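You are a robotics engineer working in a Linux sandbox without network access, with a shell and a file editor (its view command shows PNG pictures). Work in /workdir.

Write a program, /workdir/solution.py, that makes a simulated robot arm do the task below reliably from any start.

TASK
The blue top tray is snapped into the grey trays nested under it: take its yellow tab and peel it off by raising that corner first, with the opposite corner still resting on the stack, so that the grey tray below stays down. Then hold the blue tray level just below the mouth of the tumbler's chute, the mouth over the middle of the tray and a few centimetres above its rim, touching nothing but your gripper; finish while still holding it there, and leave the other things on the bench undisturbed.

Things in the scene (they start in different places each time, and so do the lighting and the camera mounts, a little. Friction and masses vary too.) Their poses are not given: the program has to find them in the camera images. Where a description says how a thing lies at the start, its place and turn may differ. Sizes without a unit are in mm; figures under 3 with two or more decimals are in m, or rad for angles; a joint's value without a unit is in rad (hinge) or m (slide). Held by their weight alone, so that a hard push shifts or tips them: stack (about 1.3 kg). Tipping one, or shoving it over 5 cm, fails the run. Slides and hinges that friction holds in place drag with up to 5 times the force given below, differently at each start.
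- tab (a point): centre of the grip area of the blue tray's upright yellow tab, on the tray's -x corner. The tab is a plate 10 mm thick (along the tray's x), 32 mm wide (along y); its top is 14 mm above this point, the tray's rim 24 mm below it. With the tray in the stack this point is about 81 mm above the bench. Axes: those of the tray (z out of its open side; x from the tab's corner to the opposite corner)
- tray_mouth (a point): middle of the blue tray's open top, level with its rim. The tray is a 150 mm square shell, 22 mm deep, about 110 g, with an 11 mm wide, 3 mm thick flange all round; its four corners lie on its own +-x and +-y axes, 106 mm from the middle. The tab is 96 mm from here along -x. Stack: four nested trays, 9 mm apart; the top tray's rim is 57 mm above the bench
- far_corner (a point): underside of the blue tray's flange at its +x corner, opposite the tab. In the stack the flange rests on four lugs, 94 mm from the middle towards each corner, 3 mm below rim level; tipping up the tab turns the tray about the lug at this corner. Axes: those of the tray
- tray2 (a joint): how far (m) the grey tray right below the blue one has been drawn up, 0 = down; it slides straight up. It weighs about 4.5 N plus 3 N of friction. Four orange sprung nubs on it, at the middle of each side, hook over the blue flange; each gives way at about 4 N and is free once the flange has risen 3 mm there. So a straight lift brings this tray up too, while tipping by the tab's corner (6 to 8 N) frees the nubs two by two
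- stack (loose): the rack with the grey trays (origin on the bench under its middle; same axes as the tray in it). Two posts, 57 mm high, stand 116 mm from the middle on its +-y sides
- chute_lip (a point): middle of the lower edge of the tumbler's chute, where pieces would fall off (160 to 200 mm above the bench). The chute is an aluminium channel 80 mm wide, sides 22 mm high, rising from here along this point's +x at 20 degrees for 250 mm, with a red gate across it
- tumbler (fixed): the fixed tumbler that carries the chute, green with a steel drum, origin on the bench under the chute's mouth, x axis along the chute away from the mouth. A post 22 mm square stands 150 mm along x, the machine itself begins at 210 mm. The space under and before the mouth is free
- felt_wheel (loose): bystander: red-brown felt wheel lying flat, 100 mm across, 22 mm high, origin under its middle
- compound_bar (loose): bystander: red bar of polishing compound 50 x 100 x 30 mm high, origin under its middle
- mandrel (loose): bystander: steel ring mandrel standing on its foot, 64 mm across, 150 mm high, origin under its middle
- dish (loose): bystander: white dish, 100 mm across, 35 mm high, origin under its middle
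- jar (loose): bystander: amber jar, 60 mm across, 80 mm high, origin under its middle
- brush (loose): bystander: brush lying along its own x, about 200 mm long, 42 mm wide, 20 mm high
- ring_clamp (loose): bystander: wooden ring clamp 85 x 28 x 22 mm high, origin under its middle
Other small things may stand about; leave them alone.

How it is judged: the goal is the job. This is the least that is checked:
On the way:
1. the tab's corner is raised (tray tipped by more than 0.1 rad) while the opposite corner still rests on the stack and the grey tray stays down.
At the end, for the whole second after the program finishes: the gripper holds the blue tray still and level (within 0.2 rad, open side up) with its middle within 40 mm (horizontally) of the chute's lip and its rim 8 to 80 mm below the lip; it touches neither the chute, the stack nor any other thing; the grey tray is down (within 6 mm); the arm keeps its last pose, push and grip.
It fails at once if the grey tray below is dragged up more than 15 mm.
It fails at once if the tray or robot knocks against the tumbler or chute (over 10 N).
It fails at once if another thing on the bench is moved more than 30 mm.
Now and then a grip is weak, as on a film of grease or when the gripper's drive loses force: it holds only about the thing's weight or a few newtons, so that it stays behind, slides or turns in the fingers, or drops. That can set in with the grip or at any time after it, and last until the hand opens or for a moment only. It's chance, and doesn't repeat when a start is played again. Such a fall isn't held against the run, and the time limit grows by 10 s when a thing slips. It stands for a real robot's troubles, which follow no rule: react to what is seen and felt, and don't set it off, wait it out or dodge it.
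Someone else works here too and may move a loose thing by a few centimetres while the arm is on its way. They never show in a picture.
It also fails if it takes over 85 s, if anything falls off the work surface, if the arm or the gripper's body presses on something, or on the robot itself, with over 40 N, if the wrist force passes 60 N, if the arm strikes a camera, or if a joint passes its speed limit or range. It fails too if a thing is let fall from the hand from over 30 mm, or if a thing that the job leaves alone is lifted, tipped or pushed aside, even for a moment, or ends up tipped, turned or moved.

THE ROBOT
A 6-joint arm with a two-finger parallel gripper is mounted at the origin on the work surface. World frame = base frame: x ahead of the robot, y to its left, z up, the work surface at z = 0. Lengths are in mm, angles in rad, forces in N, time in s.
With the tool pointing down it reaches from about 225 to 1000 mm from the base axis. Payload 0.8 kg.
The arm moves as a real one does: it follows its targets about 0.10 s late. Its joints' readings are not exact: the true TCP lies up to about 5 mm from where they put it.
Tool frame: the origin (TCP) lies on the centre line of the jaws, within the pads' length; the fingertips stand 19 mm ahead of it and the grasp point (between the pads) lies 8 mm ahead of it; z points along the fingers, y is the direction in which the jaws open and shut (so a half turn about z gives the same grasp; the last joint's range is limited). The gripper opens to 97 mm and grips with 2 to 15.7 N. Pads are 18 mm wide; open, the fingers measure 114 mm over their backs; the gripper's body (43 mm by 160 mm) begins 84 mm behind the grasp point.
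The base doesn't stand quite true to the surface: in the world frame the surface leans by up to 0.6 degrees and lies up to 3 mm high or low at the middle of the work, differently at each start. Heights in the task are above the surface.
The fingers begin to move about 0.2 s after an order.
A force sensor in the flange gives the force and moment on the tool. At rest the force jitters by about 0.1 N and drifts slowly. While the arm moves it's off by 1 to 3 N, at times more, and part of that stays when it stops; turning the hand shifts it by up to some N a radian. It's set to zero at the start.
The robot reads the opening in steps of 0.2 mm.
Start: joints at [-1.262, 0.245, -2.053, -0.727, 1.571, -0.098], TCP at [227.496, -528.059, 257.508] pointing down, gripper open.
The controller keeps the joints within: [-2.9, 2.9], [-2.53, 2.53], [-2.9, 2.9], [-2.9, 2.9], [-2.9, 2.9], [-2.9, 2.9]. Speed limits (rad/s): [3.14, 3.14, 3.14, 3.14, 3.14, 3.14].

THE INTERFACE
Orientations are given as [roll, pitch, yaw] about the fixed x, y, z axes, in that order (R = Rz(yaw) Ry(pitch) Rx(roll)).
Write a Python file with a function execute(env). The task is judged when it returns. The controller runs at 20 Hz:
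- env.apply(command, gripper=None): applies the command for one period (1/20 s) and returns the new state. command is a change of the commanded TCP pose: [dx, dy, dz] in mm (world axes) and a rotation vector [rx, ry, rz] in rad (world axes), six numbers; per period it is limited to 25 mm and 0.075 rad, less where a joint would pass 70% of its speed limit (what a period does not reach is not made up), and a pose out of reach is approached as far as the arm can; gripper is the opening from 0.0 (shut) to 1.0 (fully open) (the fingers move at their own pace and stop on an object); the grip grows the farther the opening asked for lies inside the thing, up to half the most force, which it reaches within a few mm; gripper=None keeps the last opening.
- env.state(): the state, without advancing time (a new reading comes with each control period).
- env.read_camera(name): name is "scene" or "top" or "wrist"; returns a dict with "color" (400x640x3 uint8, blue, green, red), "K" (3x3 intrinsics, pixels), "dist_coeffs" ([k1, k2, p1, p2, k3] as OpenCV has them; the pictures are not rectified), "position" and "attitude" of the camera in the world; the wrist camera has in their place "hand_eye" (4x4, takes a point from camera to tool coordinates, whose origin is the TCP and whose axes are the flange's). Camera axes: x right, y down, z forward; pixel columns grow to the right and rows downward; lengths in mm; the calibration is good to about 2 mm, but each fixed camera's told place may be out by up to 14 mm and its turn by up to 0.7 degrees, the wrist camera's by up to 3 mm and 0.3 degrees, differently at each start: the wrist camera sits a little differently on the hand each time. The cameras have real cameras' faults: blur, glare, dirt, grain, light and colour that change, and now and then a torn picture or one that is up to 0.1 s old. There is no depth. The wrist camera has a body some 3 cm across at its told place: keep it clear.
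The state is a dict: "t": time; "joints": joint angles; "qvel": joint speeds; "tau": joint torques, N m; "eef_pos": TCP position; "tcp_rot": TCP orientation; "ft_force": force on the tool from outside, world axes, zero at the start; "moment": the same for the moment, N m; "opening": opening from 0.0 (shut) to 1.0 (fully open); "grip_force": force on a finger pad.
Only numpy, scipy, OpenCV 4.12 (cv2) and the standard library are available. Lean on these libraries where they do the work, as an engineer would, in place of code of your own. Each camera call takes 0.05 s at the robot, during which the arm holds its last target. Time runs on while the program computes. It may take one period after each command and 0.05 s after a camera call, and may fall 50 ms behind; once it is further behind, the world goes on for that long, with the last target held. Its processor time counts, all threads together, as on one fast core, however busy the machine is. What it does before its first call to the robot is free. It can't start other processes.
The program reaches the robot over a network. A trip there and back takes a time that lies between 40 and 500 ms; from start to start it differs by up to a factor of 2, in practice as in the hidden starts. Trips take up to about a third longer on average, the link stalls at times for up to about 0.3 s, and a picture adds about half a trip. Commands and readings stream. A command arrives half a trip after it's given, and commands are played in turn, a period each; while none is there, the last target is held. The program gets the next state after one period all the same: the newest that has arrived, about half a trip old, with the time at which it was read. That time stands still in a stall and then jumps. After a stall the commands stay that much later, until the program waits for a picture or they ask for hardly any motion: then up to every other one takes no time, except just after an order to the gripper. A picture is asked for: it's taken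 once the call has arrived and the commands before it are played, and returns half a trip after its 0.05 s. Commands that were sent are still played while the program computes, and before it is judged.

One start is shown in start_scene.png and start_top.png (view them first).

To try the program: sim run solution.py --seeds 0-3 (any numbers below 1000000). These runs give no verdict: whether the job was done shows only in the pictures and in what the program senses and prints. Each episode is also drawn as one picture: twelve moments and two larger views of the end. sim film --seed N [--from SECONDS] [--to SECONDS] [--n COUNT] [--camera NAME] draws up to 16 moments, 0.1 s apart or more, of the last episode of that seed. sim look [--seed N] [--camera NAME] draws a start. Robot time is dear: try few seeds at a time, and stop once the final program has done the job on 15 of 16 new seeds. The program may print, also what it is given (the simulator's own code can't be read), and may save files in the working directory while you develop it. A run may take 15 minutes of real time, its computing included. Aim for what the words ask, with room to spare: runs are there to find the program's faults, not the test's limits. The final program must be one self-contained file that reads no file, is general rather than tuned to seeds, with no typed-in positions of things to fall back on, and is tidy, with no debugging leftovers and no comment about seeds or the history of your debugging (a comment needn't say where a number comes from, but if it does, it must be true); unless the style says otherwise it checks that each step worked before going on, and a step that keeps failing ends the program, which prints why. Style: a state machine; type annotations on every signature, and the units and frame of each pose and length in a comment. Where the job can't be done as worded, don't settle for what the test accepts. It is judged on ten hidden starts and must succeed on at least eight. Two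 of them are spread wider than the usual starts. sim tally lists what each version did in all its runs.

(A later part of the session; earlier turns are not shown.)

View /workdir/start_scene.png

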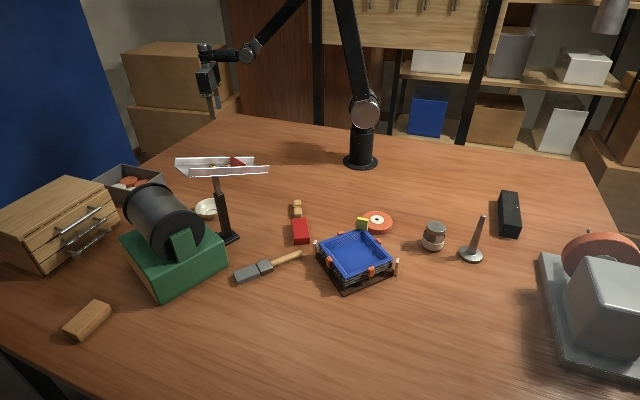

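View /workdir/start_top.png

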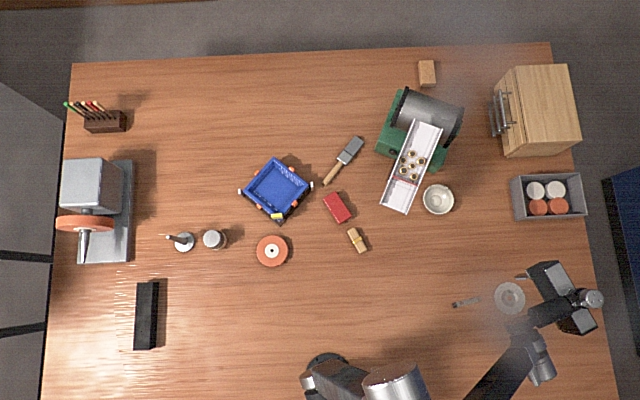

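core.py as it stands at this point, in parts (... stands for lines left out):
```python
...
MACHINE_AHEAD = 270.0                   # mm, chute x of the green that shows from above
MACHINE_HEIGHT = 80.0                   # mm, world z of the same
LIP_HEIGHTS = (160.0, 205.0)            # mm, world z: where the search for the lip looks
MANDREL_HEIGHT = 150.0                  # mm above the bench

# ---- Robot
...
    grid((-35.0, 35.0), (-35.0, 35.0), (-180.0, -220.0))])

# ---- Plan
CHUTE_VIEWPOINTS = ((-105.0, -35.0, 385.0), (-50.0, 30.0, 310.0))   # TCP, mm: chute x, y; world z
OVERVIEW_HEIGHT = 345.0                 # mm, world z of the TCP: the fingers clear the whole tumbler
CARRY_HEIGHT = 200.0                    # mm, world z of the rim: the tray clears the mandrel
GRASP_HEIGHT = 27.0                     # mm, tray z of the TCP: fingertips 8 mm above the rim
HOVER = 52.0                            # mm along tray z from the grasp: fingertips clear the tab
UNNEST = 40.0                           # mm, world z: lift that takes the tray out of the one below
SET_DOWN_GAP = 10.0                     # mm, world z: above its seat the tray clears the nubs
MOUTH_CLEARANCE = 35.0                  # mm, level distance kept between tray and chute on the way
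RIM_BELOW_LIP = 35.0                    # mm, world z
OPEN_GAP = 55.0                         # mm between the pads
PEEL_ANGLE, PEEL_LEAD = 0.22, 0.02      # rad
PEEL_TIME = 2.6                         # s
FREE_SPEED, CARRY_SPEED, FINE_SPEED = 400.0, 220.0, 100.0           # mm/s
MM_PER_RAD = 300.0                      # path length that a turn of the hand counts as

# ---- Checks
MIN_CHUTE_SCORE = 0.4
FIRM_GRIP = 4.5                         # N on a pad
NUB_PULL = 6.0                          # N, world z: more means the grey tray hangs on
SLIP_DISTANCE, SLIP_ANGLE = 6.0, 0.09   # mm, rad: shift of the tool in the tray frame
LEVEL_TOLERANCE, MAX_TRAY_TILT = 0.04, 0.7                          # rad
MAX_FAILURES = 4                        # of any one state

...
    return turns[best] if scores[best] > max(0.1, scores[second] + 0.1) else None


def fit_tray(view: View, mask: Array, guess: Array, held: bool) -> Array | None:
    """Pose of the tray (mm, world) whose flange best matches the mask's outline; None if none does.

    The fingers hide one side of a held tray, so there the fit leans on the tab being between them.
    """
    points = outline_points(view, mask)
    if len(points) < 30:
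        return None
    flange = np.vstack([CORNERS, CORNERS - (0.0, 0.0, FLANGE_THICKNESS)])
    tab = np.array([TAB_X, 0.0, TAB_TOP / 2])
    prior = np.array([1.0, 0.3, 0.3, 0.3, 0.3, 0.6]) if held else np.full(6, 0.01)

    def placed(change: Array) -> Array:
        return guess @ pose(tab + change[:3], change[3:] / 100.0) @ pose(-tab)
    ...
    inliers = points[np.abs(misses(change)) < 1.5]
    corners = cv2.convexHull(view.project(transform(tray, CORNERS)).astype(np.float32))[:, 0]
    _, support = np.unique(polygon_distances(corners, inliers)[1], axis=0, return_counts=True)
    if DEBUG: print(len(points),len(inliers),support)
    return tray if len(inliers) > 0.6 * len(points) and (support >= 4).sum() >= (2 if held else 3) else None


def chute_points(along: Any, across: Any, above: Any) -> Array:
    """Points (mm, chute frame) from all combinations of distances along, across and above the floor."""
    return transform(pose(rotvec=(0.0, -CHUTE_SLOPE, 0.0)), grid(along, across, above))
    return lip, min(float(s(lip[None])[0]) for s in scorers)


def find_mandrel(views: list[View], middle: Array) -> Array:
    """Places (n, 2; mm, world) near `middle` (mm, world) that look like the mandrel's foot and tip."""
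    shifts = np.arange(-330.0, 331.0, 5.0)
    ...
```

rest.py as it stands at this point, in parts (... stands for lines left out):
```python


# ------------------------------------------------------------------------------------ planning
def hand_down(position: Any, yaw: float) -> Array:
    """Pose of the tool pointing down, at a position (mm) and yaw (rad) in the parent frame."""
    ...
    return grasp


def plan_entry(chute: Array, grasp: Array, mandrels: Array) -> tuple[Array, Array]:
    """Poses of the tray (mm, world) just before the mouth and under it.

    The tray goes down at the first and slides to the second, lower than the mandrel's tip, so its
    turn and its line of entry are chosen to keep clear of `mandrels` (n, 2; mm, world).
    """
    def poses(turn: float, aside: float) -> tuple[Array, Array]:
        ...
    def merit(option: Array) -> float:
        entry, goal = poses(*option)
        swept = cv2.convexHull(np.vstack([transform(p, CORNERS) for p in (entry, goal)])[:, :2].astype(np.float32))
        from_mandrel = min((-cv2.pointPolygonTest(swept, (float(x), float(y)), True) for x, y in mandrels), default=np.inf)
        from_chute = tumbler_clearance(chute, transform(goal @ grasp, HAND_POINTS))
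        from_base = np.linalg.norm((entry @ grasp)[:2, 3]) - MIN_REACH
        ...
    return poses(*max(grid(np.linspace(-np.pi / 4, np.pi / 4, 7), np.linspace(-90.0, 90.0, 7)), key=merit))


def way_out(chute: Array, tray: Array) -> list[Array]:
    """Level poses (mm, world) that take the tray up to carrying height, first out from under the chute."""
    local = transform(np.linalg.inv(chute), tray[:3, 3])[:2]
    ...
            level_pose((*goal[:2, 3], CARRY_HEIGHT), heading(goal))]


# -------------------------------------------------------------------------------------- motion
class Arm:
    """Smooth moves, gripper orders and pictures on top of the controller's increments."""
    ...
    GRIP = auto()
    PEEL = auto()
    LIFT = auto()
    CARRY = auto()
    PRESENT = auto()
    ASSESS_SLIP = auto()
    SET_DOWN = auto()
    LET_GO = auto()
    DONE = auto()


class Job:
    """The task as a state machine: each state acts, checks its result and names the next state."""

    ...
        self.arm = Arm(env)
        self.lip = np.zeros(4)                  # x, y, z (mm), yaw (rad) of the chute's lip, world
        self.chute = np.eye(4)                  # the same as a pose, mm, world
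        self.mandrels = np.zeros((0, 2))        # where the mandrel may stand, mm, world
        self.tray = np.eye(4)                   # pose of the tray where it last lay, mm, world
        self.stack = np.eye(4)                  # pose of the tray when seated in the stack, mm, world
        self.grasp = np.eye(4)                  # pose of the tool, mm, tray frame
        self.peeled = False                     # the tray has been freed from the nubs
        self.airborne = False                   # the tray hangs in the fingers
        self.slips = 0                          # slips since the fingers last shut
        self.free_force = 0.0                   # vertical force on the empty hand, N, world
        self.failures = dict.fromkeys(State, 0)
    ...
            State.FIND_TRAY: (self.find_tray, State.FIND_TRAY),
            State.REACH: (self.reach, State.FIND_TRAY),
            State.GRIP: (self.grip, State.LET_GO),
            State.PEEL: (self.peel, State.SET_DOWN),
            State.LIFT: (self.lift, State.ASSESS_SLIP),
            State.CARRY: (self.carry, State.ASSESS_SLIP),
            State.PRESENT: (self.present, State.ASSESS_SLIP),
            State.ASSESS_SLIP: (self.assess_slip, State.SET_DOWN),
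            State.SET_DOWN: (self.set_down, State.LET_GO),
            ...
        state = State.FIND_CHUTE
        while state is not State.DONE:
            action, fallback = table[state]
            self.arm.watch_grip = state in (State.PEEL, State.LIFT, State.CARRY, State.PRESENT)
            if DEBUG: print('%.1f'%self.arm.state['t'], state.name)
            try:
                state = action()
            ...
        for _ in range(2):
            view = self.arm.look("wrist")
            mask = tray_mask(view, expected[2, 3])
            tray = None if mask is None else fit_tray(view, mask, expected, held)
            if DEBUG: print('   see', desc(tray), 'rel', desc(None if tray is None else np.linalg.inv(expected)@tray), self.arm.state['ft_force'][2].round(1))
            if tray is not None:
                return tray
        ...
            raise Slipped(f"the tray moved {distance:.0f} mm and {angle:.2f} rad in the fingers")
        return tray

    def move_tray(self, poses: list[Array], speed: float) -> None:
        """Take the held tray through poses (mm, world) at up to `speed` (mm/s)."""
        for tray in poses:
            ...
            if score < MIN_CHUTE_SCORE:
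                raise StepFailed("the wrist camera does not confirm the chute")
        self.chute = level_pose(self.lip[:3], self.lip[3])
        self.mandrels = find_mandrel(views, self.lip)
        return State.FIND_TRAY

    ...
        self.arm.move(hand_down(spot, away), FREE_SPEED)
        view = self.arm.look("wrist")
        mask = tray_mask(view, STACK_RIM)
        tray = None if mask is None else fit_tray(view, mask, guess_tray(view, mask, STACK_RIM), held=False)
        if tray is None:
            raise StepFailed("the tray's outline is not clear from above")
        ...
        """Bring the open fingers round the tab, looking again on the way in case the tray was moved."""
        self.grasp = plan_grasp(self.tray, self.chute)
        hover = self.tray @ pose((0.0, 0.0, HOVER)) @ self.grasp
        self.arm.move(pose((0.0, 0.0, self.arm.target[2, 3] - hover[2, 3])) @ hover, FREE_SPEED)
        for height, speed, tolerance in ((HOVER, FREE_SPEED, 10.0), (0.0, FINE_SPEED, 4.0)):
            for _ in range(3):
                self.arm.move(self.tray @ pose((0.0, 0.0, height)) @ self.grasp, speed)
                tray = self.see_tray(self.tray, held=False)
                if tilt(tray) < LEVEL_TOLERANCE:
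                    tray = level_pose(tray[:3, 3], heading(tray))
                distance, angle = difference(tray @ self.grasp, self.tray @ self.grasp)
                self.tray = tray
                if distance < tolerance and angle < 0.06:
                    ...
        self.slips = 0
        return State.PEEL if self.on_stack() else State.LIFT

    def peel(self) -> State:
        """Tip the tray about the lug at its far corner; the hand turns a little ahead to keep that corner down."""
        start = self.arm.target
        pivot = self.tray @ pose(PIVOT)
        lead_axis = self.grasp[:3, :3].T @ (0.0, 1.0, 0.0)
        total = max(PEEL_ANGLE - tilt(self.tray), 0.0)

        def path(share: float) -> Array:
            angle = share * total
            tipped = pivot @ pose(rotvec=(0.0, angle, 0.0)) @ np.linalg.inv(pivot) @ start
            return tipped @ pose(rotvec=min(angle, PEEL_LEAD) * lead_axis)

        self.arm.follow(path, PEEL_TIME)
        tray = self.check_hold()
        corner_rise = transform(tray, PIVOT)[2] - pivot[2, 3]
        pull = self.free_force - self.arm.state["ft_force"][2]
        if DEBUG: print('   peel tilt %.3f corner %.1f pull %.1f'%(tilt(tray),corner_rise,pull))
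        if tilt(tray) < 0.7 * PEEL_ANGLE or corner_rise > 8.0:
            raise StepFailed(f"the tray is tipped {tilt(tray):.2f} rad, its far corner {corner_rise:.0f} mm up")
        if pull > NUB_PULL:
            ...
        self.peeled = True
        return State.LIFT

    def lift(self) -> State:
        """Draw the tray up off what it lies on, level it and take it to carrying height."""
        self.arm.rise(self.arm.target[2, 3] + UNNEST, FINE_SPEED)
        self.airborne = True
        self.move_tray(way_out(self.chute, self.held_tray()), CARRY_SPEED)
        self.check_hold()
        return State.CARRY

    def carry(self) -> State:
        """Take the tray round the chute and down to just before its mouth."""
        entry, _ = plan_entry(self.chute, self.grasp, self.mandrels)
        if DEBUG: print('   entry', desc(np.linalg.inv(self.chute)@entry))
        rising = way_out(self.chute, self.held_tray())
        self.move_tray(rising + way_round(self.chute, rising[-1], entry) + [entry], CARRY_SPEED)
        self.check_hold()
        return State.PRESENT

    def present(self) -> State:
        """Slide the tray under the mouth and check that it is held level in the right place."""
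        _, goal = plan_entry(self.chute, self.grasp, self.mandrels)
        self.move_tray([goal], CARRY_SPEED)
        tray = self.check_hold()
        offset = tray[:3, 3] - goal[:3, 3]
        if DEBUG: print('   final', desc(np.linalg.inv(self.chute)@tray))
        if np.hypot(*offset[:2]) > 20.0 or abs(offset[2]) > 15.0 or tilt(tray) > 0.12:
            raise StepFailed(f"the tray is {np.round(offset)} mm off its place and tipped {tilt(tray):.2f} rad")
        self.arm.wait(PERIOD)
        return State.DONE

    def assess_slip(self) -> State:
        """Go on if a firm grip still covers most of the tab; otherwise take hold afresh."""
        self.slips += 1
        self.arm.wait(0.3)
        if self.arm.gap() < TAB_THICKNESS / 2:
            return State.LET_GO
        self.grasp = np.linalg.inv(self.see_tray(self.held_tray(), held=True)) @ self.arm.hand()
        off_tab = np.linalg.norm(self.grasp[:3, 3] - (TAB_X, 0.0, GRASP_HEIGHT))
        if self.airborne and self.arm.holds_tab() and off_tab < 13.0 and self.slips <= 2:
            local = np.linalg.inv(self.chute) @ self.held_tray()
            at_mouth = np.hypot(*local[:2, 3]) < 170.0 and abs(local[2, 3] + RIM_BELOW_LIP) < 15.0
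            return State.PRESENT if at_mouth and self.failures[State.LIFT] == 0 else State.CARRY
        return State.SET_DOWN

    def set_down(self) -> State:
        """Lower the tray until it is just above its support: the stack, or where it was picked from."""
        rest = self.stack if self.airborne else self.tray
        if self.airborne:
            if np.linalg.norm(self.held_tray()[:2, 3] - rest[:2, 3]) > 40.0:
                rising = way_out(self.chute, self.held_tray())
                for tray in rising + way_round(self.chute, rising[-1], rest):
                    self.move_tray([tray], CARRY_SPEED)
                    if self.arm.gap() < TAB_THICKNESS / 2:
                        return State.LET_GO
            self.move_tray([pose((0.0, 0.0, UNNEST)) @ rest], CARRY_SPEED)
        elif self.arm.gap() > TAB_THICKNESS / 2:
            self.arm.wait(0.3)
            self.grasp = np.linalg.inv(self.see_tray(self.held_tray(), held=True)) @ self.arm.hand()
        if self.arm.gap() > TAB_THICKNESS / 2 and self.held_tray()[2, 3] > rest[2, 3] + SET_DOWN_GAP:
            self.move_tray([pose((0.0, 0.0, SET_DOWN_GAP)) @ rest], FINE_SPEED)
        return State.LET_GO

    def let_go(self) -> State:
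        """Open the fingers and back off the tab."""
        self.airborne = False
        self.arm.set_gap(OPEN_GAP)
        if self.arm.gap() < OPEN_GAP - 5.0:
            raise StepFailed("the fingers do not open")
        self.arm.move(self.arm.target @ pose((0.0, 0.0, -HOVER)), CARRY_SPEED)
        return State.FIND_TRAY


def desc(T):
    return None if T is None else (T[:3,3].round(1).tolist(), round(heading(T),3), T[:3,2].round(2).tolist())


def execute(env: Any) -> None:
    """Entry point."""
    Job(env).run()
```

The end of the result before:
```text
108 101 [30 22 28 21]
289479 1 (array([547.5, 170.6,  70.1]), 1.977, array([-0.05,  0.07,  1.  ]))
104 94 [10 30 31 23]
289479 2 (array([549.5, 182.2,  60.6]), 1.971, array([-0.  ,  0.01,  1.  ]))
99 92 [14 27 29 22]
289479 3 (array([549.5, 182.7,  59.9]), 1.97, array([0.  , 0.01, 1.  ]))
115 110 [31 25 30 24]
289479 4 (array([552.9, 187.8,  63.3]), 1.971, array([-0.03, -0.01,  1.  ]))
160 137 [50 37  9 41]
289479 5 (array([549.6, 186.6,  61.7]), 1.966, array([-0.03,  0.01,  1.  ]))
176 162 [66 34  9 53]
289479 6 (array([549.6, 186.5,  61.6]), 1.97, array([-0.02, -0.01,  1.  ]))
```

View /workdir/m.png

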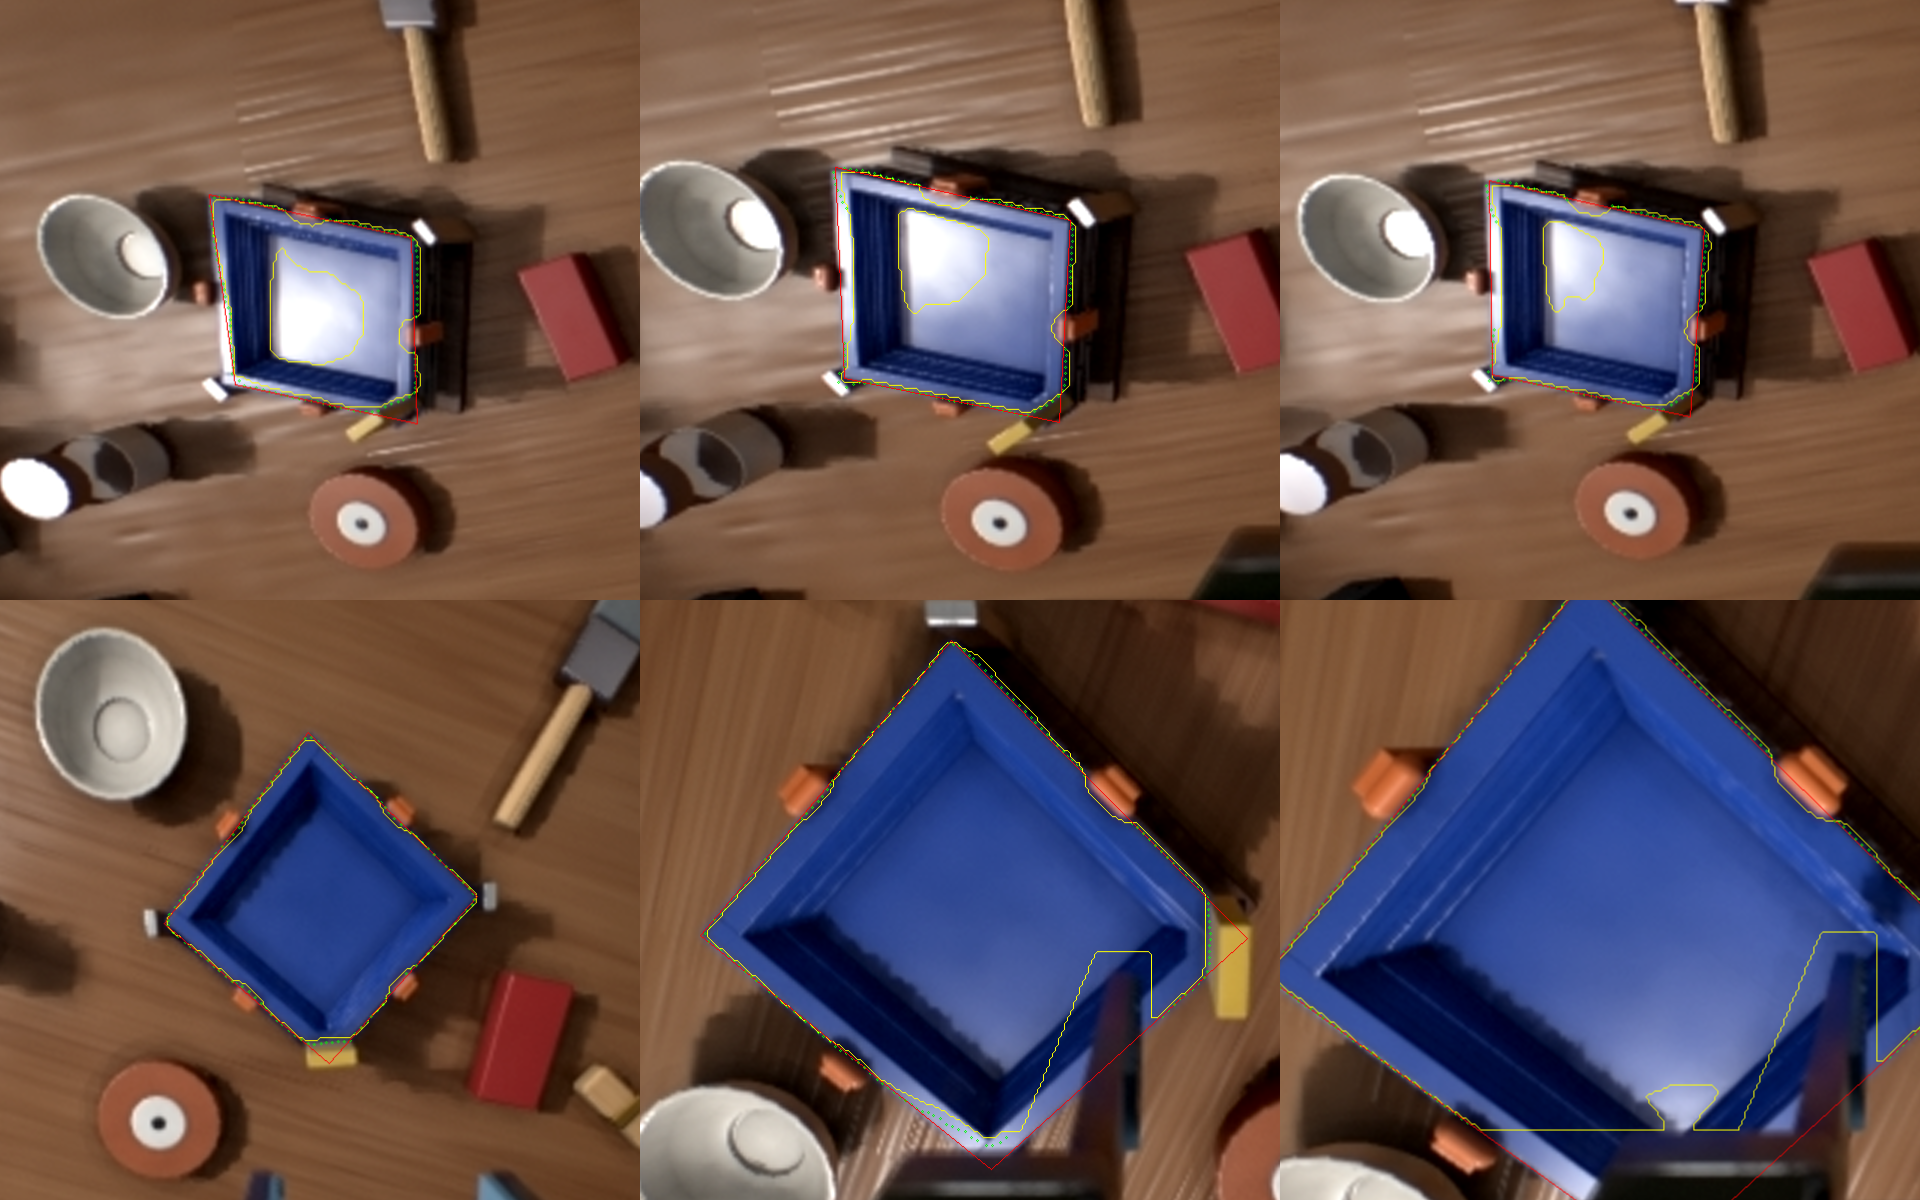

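```bash
cd /workdir; cat core.py rest.py > src.py; rm rest.py core.py; ln -s src.py core.py; cat > ed.py <<'E'
class Ed:
    def __init__(s,f='src.py'): s.f=f; s.s=open(f).read()
    def rep(s,a,b):
        assert s.s.count(a)==1,(s.s.count(a),a)
        s.s=s.s.replace(a,b)
    def between(s,a,b,new):
        i=s.s.index(a);j=s.s.index(b,i);s.s=s.s[:i]+new+s.s[j:]
    def save(s): open(s.f,'w').write(s.s)
E
python3 - <<'E'
from ed import *
e=Ed()
e.between("def find_mandrel","# ------------------------------------------------------------------------------------ planning",'''def find_mandrel(views: list[View], near: Array) -> Array | None:
    """Place (mm, world) of the mandrel, a grey disc under an upright rod, if it stands `near` (mm, world)."""
    shifts = np.arange(-340.0, 341.0, 5.0)
    places = grid(near[0] + shifts, near[1] + shifts, [0.0])[:, None]
    angles = np.linspace(0.0, 2 * np.pi, 12, endpoint=False)
    circle = np.c_[np.cos(angles), np.sin(angles), np.zeros(len(angles))]
    foot = places + (0.0, 0.0, MANDREL_FOOT_HEIGHT)
    rod = places + grid([0.0], [0.0], np.linspace(70.0, MANDREL_HEIGHT - 5.0, 6))
    foot_votes, rod_votes = [], []
    for view in views:
        blue, green, red = view.log_channels(0.7)
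        coolness = blue - red
        greyness = np.where(coolness < 0.5, np.minimum(coolness, 0.1), np.median(coolness))
        inside, outside = (view.sample(greyness, foot + (MANDREL_FOOT_RADIUS + r) * circle) for r in (-7.0, 6.0))
        foot_votes.append(np.clip((inside - outside - 0.08) / 0.25, 0.0, 1.0))
        sideways = np.cross(places - view.camera[:3, 3], (0.0, 0.0, 1.0))
        sideways *= 17.0 / (np.linalg.norm(sideways, axis=-1, keepdims=True) + 1e-9)
        middle, left, right = (view.sample(green, rod + k * sideways) for k in (0.0, -1.0, 1.0))
        ridge = np.minimum(abs(middle - left), abs(middle - right)) - 0.5 * abs(left - right)
        rod_votes.append(np.clip(ridge / 0.15, 0.0, 1.0))

    def support(votes: list[Array]) -> Array:
        every = np.hstack(votes)
        return np.nansum(every, axis=1) / np.maximum(np.isfinite(every).sum(1), 0.55 * every.shape[1])

    scores = support(foot_votes) * (0.5 + 0.5 * support(rod_votes))
    if DEBUG: print('   mandrel', places[scores.argmax(), 0], scores.max())
    return places[scores.argmax(), 0] if scores.max() > 0.4 else None


''')
e.rep("MANDREL_HEIGHT = 150.0                  # mm above the bench","MANDREL_HEIGHT, MANDREL_FOOT_HEIGHT, MANDREL_FOOT_RADIUS = 150.0, 12.0, 32.0    # mm")
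e.rep('''def fit_tray(view: View, mask: Array, guess: Array, held: bool) -> Array | None:
    """Pose of the tray (mm, world) whose flange best matches the mask's outline; None if none does.

    The fingers hide one side of a held tray, so there the fit leans on the tab being between them.
    """''','''def fit_tray(view: View, mask: Array, guess: Array, prior: Array) -> Array | None:
    """Pose of the tray (mm, world) whose flange best matches the mask's outline; None if none does.

    `prior` weighs departures from the guess at the tab: per mm along, per 0.01 rad about the tray's axes.
    """''')
e.rep("    prior = np.array([1.0, 0.3, 0.3, 0.3, 0.3, 0.6]) if held else np.full(6, 0.01)\n","")
e.rep("(2 if held else 3)","(2 if prior is HELD else 3)")
e.rep("    if DEBUG: print(len(points),len(inliers),support)\n","    if DEBUG and len(inliers) < 0.8 * len(points): print('   weak fit',len(points),len(inliers),support)\n")
e.rep("def chute_points(",'''def fit_lying_tray(view: View, mask: Array, guess: Array) -> Array | None:
    """Pose (mm, world) of a tray that is not in the hand; one that is nearly level is fitted as level."""
    tray = fit_tray(view, mask, guess, FREE)
    if tray is None or tilt(tray) > LEVEL_TOLERANCE:
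        return tray
    return fit_tray(view, mask, level_pose(tray[:3, 3], heading(tray)), LEVEL)


def chute_points(''')
e.rep("# ---- Checks","""# ---- Priors of the tray fit, see fit_tray()
FREE = np.full(6, 0.01)
LEVEL = np.array([0.01, 0.01, 0.01, 10.0, 10.0, 0.01])
HELD = np.array([1.0, 0.3, 0.3, 0.3, 0.3, 0.6])                     # the pads fix the tab's plane

# ---- Checks""")
e.rep("LEVEL_TOLERANCE, MAX_TRAY_TILT = 0.04,","LEVEL_TOLERANCE, MAX_TRAY_TILT = 0.05,")
e.rep("fit_tray(view, mask, guess_tray(view, mask, STACK_RIM), held=False)","fit_lying_tray(view, mask, guess_tray(view, mask, STACK_RIM))")
e.rep("            tray = None if mask is None else fit_tray(view, mask, expected, held)\n","""            if mask is None:
                continue
            tray = fit_tray(view, mask, expected, HELD) if held else fit_lying_tray(view, mask, expected)
""")
e.rep("""                if tilt(tray) < LEVEL_TOLERANCE:
                    tray = level_pose(tray[:3, 3], heading(tray))
""","")
e.rep("mandrels: Array) ->","mandrel: Array | None) ->")
e.rep("`mandrels` (n, 2; mm, world)","`mandrel` (mm, world)")
e.rep("min((-cv2.pointPolygonTest(swept, (float(x), float(y)), True) for x, y in mandrels), default=np.inf)","np.inf if mandrel is None else -cv2.pointPolygonTest(swept, mandrel[:2].tolist(), True)")
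e.rep("self.mandrels = np.zeros((0, 2))        # where the mandrel may stand, mm, world","""self.mandrel: Array | None = None       # its place if it is near the mouth, mm, world
        self.entry = np.eye(4)                  # pose of the tray before the mouth, mm, world
        self.goal = np.eye(4)                   # pose of the tray under the mouth, mm, world""")
e.rep("self.mandrels = find","self.mandrel = find")
e.between("def way_out(","# -------------------------------------------------------------------------------------- motion",'''def aloft(tray: Array) -> Array:
    """Level pose (mm, world) at carrying height straight above a pose of the tray (mm, world)."""
    return level_pose((*tray[:2, 3], CARRY_HEIGHT), heading(tray))


def way_up(chute: Array, tray: Array) -> list[Array]:
    """Level poses (mm, world) that take the tray to carrying height, first out from under the chute."""
    local = transform(np.linalg.inv(chute), tray[:3, 3])
    nearest = np.clip(local[:2], (0.0, -CHUTE_HALF_WIDTH), (np.inf, CHUTE_HALF_WIDTH))
    distance, needed = np.linalg.norm(local[:2] - nearest), TRAY_CORNER + MOUTH_CLEARANCE
    if distance > needed - 10.0:
        return [aloft(tray)]
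    clear = nearest + (local[:2] - nearest) * needed / distance if distance > 20.0 else (-needed, local[1])
    below = [level_pose(transform(chute, (*xy, -RIM_BELOW_LIP)), heading(tray)) for xy in (local[:2], clear)]
    return below + [aloft(below[-1])]


def turning_point(chute: Array, tray: Array, yaw: float) -> Array:
    """Pose (mm, world) at a yaw (rad, world) by which a tray at `tray` (mm, world) gets round the mouth."""
    wide = TRAY_CORNER + MOUTH_CLEARANCE + 10.0
    aside = transform(np.linalg.inv(chute), tray[:3, 3])[1]
    spot = transform(chute, (-wide, np.clip(aside, -wide - CHUTE_HALF_WIDTH, wide + CHUTE_HALF_WIDTH), 0.0))
    return aloft(level_pose(spot, yaw))


''')
e.rep("    CARRY = auto()\n","    CARRY = auto()\n    LOWER = auto()\n")
e.rep("            State.PRESENT: (self.present,","            State.LOWER: (self.lower, State.ASSESS_SLIP),\n            State.PRESENT: (self.present,")
e.rep("            self.arm.watch_grip = state in (State.PEEL, State.LIFT, State.CARRY, State.PRESENT)\n","""            self.arm.watch_grip = state in HOLDING
            if state in HOLDING or state is State.GRIP:
                self.stage = state
""")
e.rep("class Job:","HOLDING = (State.PEEL, State.LIFT, State.CARRY, State.LOWER, State.PRESENT)\n\n\nclass Job:")
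e.rep("        self.airborne = False                   # the tray hangs in the fingers\n","        self.stage = State.GRIP                 # how far the present hold has got\n")
e.rep("""        self.arm.move(pose((0.0, 0.0, self.arm.target[2, 3] - hover[2, 3])) @ hover""","""        self.arm.move(pose((0.0, 0.0, max(self.arm.target[2, 3] - hover[2, 3], 0.0))) @ hover""")
e.between("    def peel(self)","        self.arm.follow(path, PEEL_TIME)",'''    def peel(self) -> State:
        """Tip the tray about the lug at its far corner.

        The hand turns a little ahead, which keeps that corner down. Once the near nubs are free it
        draws the corner back a little on its lug, so that both far nubs let go and the tray is not twisted.
        """
        start = self.arm.target
        pivot = self.tray @ pose(PIVOT)
        lead_axis = self.grasp[:3, :3].T @ (0.0, 1.0, 0.0)
        total = max(PEEL_ANGLE - tilt(self.tray), 0.0)

        def path(share: float) -> Array:
            angle = share * total
            back = np.interp(angle, DRAW_BACK_ANGLES, (0.0, DRAW_BACK))
            tipped = pivot @ pose((-back, 0.0, 0.0), (0.0, angle, 0.0)) @ np.linalg.inv(pivot) @ start
            return tipped @ pose(rotvec=share * PEEL_LEAD * lead_axis)

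''')
e.rep("PEEL_TIME = 2.6                         # s","""PEEL_TIME = 3.0                         # s
DRAW_BACK = 3.5                         # mm along tray -x
DRAW_BACK_ANGLES = (0.05, 0.11)         # rad of tipping between which the tray is drawn back""")
e.rep("UNNEST = 40.0                           # mm, world z: lift that takes the tray out of the one below","UNNEST = 80.0                           # mm, world z: rise of the tab that frees the tray of the one below")
e.between("    def lift(self)","def desc(",'''    def lift(self) -> State:
        """Draw the tray up off what it lies on, level it and take it to carrying height."""
        self.arm.rise((self.tray @ self.grasp)[2, 3] + UNNEST, FINE_SPEED)
        self.move_tray(way_up(self.chute, self.held_tray()), CARRY_SPEED)
        self.check_hold()
        return State.CARRY

    def carry(self) -> State:
        """Take the tray round the chute to above its entry point."""
        self.entry, self.goal = plan_entry(self.chute, self.grasp, self.mandrel)
        if DEBUG: print('   entry', desc(np.linalg.inv(self.chute)@self.entry), self.mandrel is not None and transform(np.linalg.inv(self.chute),self.mandrel))
        turn = turning_point(self.chute, self.held_tray(), heading(self.entry))
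        self.move_tray([turn, aloft(self.entry)], CARRY_SPEED)
        return State.LOWER

    def lower(self) -> State:
        """Take the tray down before the mouth, and check the hold while the whole tray is in view."""
        self.move_tray([self.entry], CARRY_SPEED)
        self.check_hold()
        return State.PRESENT

    def present(self) -> State:
        """Slide the tray under the mouth and check that it hangs free and level in the right place."""
        self.move_tray([self.goal], CARRY_SPEED)
        tray = self.check_hold()
        offset = tray[:3, 3] - self.goal[:3, 3]
        if DEBUG: print('   final', desc(np.linalg.inv(self.chute)@tray))
        if np.hypot(*offset[:2]) > 20.0 or abs(offset[2]) > 15.0 or tilt(tray) > 0.12:
            raise StepFailed(f"the tray is {np.round(offset)} mm off its place and tipped {tilt(tray):.2f} rad")
        if abs(self.arm.state["ft_force"][2] - self.free_force) > CONTACT_FORCE:
            raise StepFailed("the tray or the hand touches something")
        self.arm.wait(PERIOD)
        return State.DONE

    def assess_slip(self) -> State:
        """Go on if a firm grip still covers most of the tab; otherwise take hold afresh."""
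        self.slips += 1
        if not self.remeasure_grasp():
            return State.LET_GO
        off_tab = np.linalg.norm(self.grasp[:3, 3] - (TAB_X, 0.0, GRASP_HEIGHT))
        usable = self.arm.holds_tab() and off_tab < 12.0 and self.slips <= 2
        return self.stage if usable and self.stage is not State.PEEL else State.SET_DOWN

    def set_down(self) -> State:
        """Lower the tray to just above where it was picked from, or onto the stack once it has left there."""
        start = self.held_tray()
        route: list[Array] = []
        if np.linalg.norm(start[:2, 3] - self.tray[:2, 3]) > 40.0:
            self.tray = self.stack
            way_down = way_up(self.chute, self.stack)[::-1]
            if self.stage is State.LIFT:
                route = way_up(self.chute, start)
            elif self.stage is not State.CARRY:
                route = [self.entry, aloft(self.entry)]
            route += [turning_point(self.chute, way_down[0], heading(start)), *way_down]
        rest = pose((0.0, 0.0, SET_DOWN_GAP)) @ self.tray
        if self.stage is not State.PEEL:
            route.append(pose((0.0, 0.0, UNNEST / 2)) @ rest)
        for tray in route:
            if self.arm.gap() < TAB_THICKNESS / 2:
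                return State.LET_GO
            self.move_tray([tray], CARRY_SPEED)
        if self.stage is not State.PEEL or start[2, 3] > rest[2, 3]:
            self.move_tray([rest], FINE_SPEED)
        return State.LET_GO

    def let_go(self) -> State:
        """Open the fingers and back off the tab; a tray that did not fall is still right there."""
        fell = self.stage not in (State.GRIP, State.PEEL) and self.arm.gap() < TAB_THICKNESS / 2
        self.arm.wait(0.2)
        self.arm.set_gap(OPEN_GAP)
        if self.arm.gap() < OPEN_GAP - 5.0:
            raise StepFailed("the fingers do not open")
        self.arm.move(self.arm.target @ pose((0.0, 0.0, -HOVER)), CARRY_SPEED)
        return State.FIND_TRAY if fell else State.REACH


''')
e.rep("(self.peel, State.SET_DOWN)","(self.peel, State.ASSESS_SLIP)")
e.rep("    def move_tray(self",'''    def remeasure_grasp(self) -> bool:
        """Update the grasp from the wrist camera; false if the fingers have lost the tab."""
        self.arm.wait(0.3)
        if self.arm.gap() < TAB_THICKNESS / 2:
            return False
        self.grasp = np.linalg.inv(self.see_tray(self.held_tray(), held=True)) @ self.arm.hand()
        return self.arm.gap() > TAB_THICKNESS / 2

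    def move_tray(self''')
e.rep("SLIP_DISTANCE, SLIP","CONTACT_FORCE = 8.0                     # N, world z: beyond the tray's weight and the sensor's drift\nSLIP_DISTANCE, SLIP")
e.rep("((-105.0, -35.0, 385.0)","((-118.0, -35.0, 390.0)")
e.save()
E
cat src.py logw.py > dev.py; sim run dev.py --seeds 4-7
```

```text
seed 4: ran (38.93 s, 1.07 s of it while the program computed)
  peaks (forces smoothed over 0.04 s; joint_speed as a share of its limit): {'wrist_N': 14.79, 'joint_speed': 0.37}
  printed:
    0.0 FIND_CHUTE
       rough [587.58 213.4  204.87  -0.3 ] 0.794730007648468
    0.6 MEASURE_CHUTE
       lip [608.12 222.99 185.32  -0.28] 0.7218327522277832
       lip [611.78 223.47 177.78  -0.28] 0.7003371715545654
       mandrel [451.78 343.47   0.  ] 0.9225603883916682
    6.8 FIND_TRAY
    [ 0.04  0.03 -0.01  0.58]
       over ([622.3, -153.8, 64.1], -0.581, [-0.0, 0.0, 1.0])
    10.7 REACH
       see ([621.7, -152.1, 62.4], -0.578, [-0.0, 0.0, 1.0]) rel ([-1.5, 1.1, -1.7], 0.003, [-0.0, 0.0, 1.0]) 0.6
       see ([621.6, -152.2, 62.3], -0.579, [-0.0, 0.0, 1.0]) rel ([0.0, -0.1, -0.0], -0.001, [-0.0, 0.0, 1.0]) 0.6
    16.0 GRIP
    17.0 PEEL
    17.2 s, PEEL: gap 10.2 mm, pad force 3.7 N
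    17.2 ASSESS_SLIP
       see ([621.7, -152.2, 62.0], -0.576, [-0.0, 0.0, 1.0]) rel ([0.1, 0.0, -0.6], 0.003, [-0.01, 0.0, 1.0]) 0.7
    18.2 SET_DOWN
    18.2 LET_GO
    20.1 REACH
       see ([622.5, -152.6, 62.8], -0.575, [-0.0, 0.0, 1.0]) rel ([0.9, 0.2, 0.5], 0.003, [0.0, -0.0, 1.0]) 0.1
       see ([622.1, -152.5, 62.3], -0.575, [-0.0, 0.0, 1.0]) rel ([-0.3, -0.1, -0.5], 0.0, [-0.0, 0.0, 1.0]) 0.1
    22.9 GRIP
    23.9 PEEL
       see ([623.4, -151.2, 83.0], -0.576, [0.13, -0.18, 0.98]) rel ([1.4, 1.8, 2.4], -0.0, [-0.03, -0.08, 1.0]) -0.8
       peel tilt 0.223 corner 1.2 pull 0.9
    27.7 LIFT
       see ([622.5, -150.3, 199.9], -0.572, [-0.04, -0.07, 1.0]) rel ([0.7, 2.1, -0.1], 0.003, [0.0, -0.08, 1.0]) -1.4
    30.3 CARRY
       entry ([-137.5, -90.0, -35.0], -0.262, [0.0, 0.0, 1.0]) [-187.11   70.64 -177.78]
    33.6 LOWER
       see ([456.9, 176.7, 141.7], -0.542, [-0.04, -0.07, 1.0]) rel ([1.2, 2.3, -1.1], 0.002, [0.0, -0.08, 1.0]) -1.0
    35.1 PRESENT
       see ([613.0, 224.6, 142.8], -0.547, [-0.03, -0.06, 1.0]) rel ([0.5, 1.6, 0.0], -0.003, [0.0, -0.07, 1.0]) -1.6
       final ([0.9, 1.4, -35.0], -0.264, [-0.01, -0.06, 1.0])
    37.3 s: holding the tray under the chute's mouth.
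    d/r281876.pkl
seed 5: ran (45.23 s, 0.91 s of it while the program computed)
  peaks (forces smoothed over 0.04 s; joint_speed as a share of its limit): {'wrist_N': 17.09, 'joint_speed': 0.29}
  printed:
    0.0 FIND_CHUTE
       rough [ 614.89 -172.71  211.55   -0.24] 0.7785767316818237
    0.7 MEASURE_CHUTE
       lip [ 637.87 -185.23  181.98   -0.23] 0.7550753951072693
       lip [ 639.46 -184.65  178.     -0.22] 0.7456328272819519
       mandrel [714.46 -14.65   0.  ] 0.4426769363920471
    5.6 FIND_TRAY
    [-0.41 -0.32 -0.31  0.39]
       over ([558.0, 90.5, 63.2], -0.486, [-0.0, -0.0, 1.0])
    9.5 REACH
       see ([557.5, 93.3, 59.6], -0.49, [0.0, -0.0, 1.0]) rel ([-1.8, 2.1, -3.6], -0.004, [0.0, -0.0, 1.0]) 0.4
       see ([558.2, 92.9, 59.4], -0.492, [-0.0, -0.0, 1.0]) rel ([0.8, 0.1, -0.2], -0.002, [0.0, -0.0, 1.0]) 0.3
    14.9 GRIP
    15.9 PEEL
       see ([559.6, 92.4, 80.8], -0.495, [0.13, -0.18, 0.97]) rel ([2.3, 0.1, 3.4], -0.003, [-0.03, -0.1, 0.99]) 0.8
    19.8 s, PEEL: the tray moved 2 mm and 0.10 rad in the fingers
    19.8 ASSESS_SLIP
       see ([559.6, 92.4, 80.8], -0.495, [0.13, -0.18, 0.97]) rel ([2.3, 0.1, 3.4], -0.004, [-0.03, -0.1, 0.99]) 0.2
    21.0 SET_DOWN
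    22.3 LET_GO
    24.2 REACH
       see ([559.3, 94.4, 66.3], -0.487, [-0.04, -0.07, 1.0]) rel ([0.2, 1.8, 6.9], 0.005, [-0.01, -0.08, 1.0]) 0.3
       see ([559.7, 94.6, 67.7], -0.487, [-0.05, -0.07, 1.0]) rel ([0.2, 0.5, 1.4], -0.0, [-0.0, -0.0, 1.0]) -0.8
       see ([559.3, 94.1, 66.5], -0.487, [-0.06, -0.07, 1.0]) rel ([-0.1, -0.7, -1.2], 0.001, [-0.01, -0.01, 1.0]) -0.2
    29.1 GRIP
    30.3 PEEL
       see ([557.3, 93.8, 77.2], -0.47, [0.08, -0.14, 0.99]) rel ([1.6, -0.2, 1.0], 0.003, [0.0, 0.0, 1.0]) -1.5
       peel tilt 0.161 corner -3.1 pull 1.3
    34.2 LIFT
       see ([557.2, 94.0, 201.7], -0.47, [0.0, 0.0, 1.0]) rel ([1.5, -0.2, 1.7], 0.003, [0.0, 0.0, 1.0]) -1.5
    37.1 CARRY
       entry ([-110.0, 0.0, -35.0], -0.785, [0.0, 0.0, 1.0]) [  35.91  182.31 -178.  ]
    39.9 LOWER
       see ([532.6, -161.9, 144.4], -1.002, [0.0, -0.0, 1.0]) rel ([1.4, -0.3, 1.4], 0.004, [0.0, -0.0, 1.0]) -0.7
    41.6 PRESENT
       see ([639.4, -185.1, 144.0], -0.996, [-0.01, -0.02, 1.0]) rel ([0.3, -0.3, 1.0], 0.011, [0.01, -0.02, 1.0]) -1.3
       final ([0.0, -0.4, -34.0], -0.775, [-0.0, -0.02, 1.0])
    43.6 s: holding the tray under the chute's mouth.
    d/r286025.pkl
seed 6: ran (34.19 s, 1.07 s of it while the program computed)
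  peaks (forces smoothed over 0.04 s; joint_speed as a share of its limit): {'wrist_N': 6.56, 'joint_speed': 0.41}
  printed:
    0.0 FIND_CHUTE
       rough [584.32 207.76 233.24  -0.14] 0.784065306186676
    0.7 MEASURE_CHUTE
       lip [609.43 223.44 183.86  -0.15] 0.6911311745643616
       lip [612.08 224.1  178.51  -0.15] 0.6595107316970825
       mandrel [442.08 444.1    0.  ] 0.9355282783508301
    7.1 FIND_TRAY
    [-0.07 -0.18 -0.13  0.41]
       over ([556.8, -146.6, 67.0], -0.308, [-0.0, 0.0, 1.0])
    11.4 REACH
       see ([558.1, -145.4, 64.4], -0.308, [0.0, -0.0, 1.0]) rel ([0.9, 1.6, -2.6], 0.0, [0.0, -0.0, 1.0]) 0.5
       see ([558.1, -145.6, 65.6], -0.309, [-0.0, 0.0, 1.0]) rel ([0.1, -0.2, 1.2], -0.001, [-0.0, 0.0, 1.0]) 0.2
    17.5 GRIP
    18.6 PEEL
       see ([558.8, -146.1, 87.1], -0.305, [0.2, -0.07, 0.98]) rel ([1.6, -0.3, 3.2], 0.004, [-0.03, -0.01, 1.0]) 1.1
       peel tilt 0.214 corner 1.5 pull -0.9
    22.6 LIFT
       see ([557.8, -145.7, 201.4], -0.306, [-0.0, -0.01, 1.0]) rel ([1.2, -0.2, 1.4], 0.003, [0.0, -0.01, 1.0]) -0.9
    25.4 CARRY
       entry ([-110.0, 0.0, -35.0], -0.785, [0.0, 0.0, 1.0]) [-200.72  192.38 -178.51]
    28.7 LOWER
       see ([503.9, 239.2, 143.6], -0.929, [-0.01, -0.01, 1.0]) rel ([1.3, -0.2, 0.1], 0.005, [0.0, -0.01, 1.0]) -0.7
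    30.5 PRESENT
       see ([611.8, 223.6, 145.4], -0.927, [-0.01, -0.02, 1.0]) rel ([0.2, -0.5, 1.9], 0.007, [0.01, -0.02, 1.0]) -0.9
       final ([-0.2, -0.5, -33.1], -0.778, [-0.0, -0.02, 1.0])
    32.5 s: holding the tray under the chute's mouth.
    d/r318496.pkl
seed 7: ran (30.22 s, 1.12 s of it while the program computed)
  peaks (forces smoothed over 0.04 s; joint_speed as a share of its limit): {'wrist_N': 9.92, 'joint_speed': 0.29}
  printed:
    0.0 FIND_CHUTE
       rough [ 635.4  -183.51  243.95   -0.32] 0.8541989326477051
    0.6 MEASURE_CHUTE
       lip [ 659.6  -194.76  201.62   -0.32] 0.7672423720359802
       lip [ 662.19 -193.73  197.56   -0.32] 0.7457282543182373
       mandrel [ 472.19 -373.73    0.  ] 0.8986655850377222
    5.6 FIND_TRAY
    [0.1  0.13 0.13 0.5 ]
       over ([610.8, 256.5, 69.4], -0.262, [-0.0, -0.0, 1.0])
    9.6 REACH
       see ([610.4, 257.2, 66.9], -0.261, [-0.0, -0.0, 1.0]) rel ([-0.6, 0.5, -2.5], 0.001, [0.0, -0.0, 1.0]) 0.4
       see ([610.7, 257.1, 67.2], -0.263, [-0.0, -0.0, 1.0]) rel ([0.3, -0.0, 0.3], -0.001, [-0.0, -0.0, 1.0]) 0.4
    14.7 GRIP
    15.7 PEEL
       see ([610.5, 256.6, 87.6], -0.265, [0.19, -0.07, 0.98]) rel ([1.0, -0.5, 2.1], -0.002, [-0.04, -0.02, 1.0]) 0.1
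       peel tilt 0.203 corner 1.6 pull 0.3
    19.4 LIFT
       see ([609.4, 257.4, 198.8], -0.261, [-0.01, -0.02, 1.0]) rel ([0.3, -0.0, -1.2], 0.001, [-0.0, -0.02, 1.0]) -1.4
    22.1 CARRY
       entry ([-110.0, -0.0, -35.0], -0.785, [0.0, 0.0, 1.0]) [-123.22 -230.9  -197.56]
    25.3 LOWER
       see ([557.8, -159.4, 160.7], -1.106, [-0.02, -0.01, 1.0]) rel ([0.4, -0.3, -1.8], 0.001, [-0.0, -0.02, 1.0]) -0.5
    26.8 PRESENT
       see ([662.5, -193.0, 162.6], -1.106, [0.01, -0.03, 1.0]) rel ([-0.5, 0.7, 0.0], 0.001, [0.03, -0.01, 1.0]) -0.9
       final ([0.1, 0.8, -35.0], -0.784, [0.02, -0.03, 1.0])
    28.7 s: holding the tray under the chute's mouth.
    d/r260570.pkl
seed 4 drawn, picture: /workdir/pics/film_12_4.png
seed 5 drawn, picture: /workdir/pics/film_12_5.png
seed 6 drawn, picture: /workdir/pics/film_12_6.png
seed 7 drawn, picture: /workdir/pics/film_12_7.png
4 run
```

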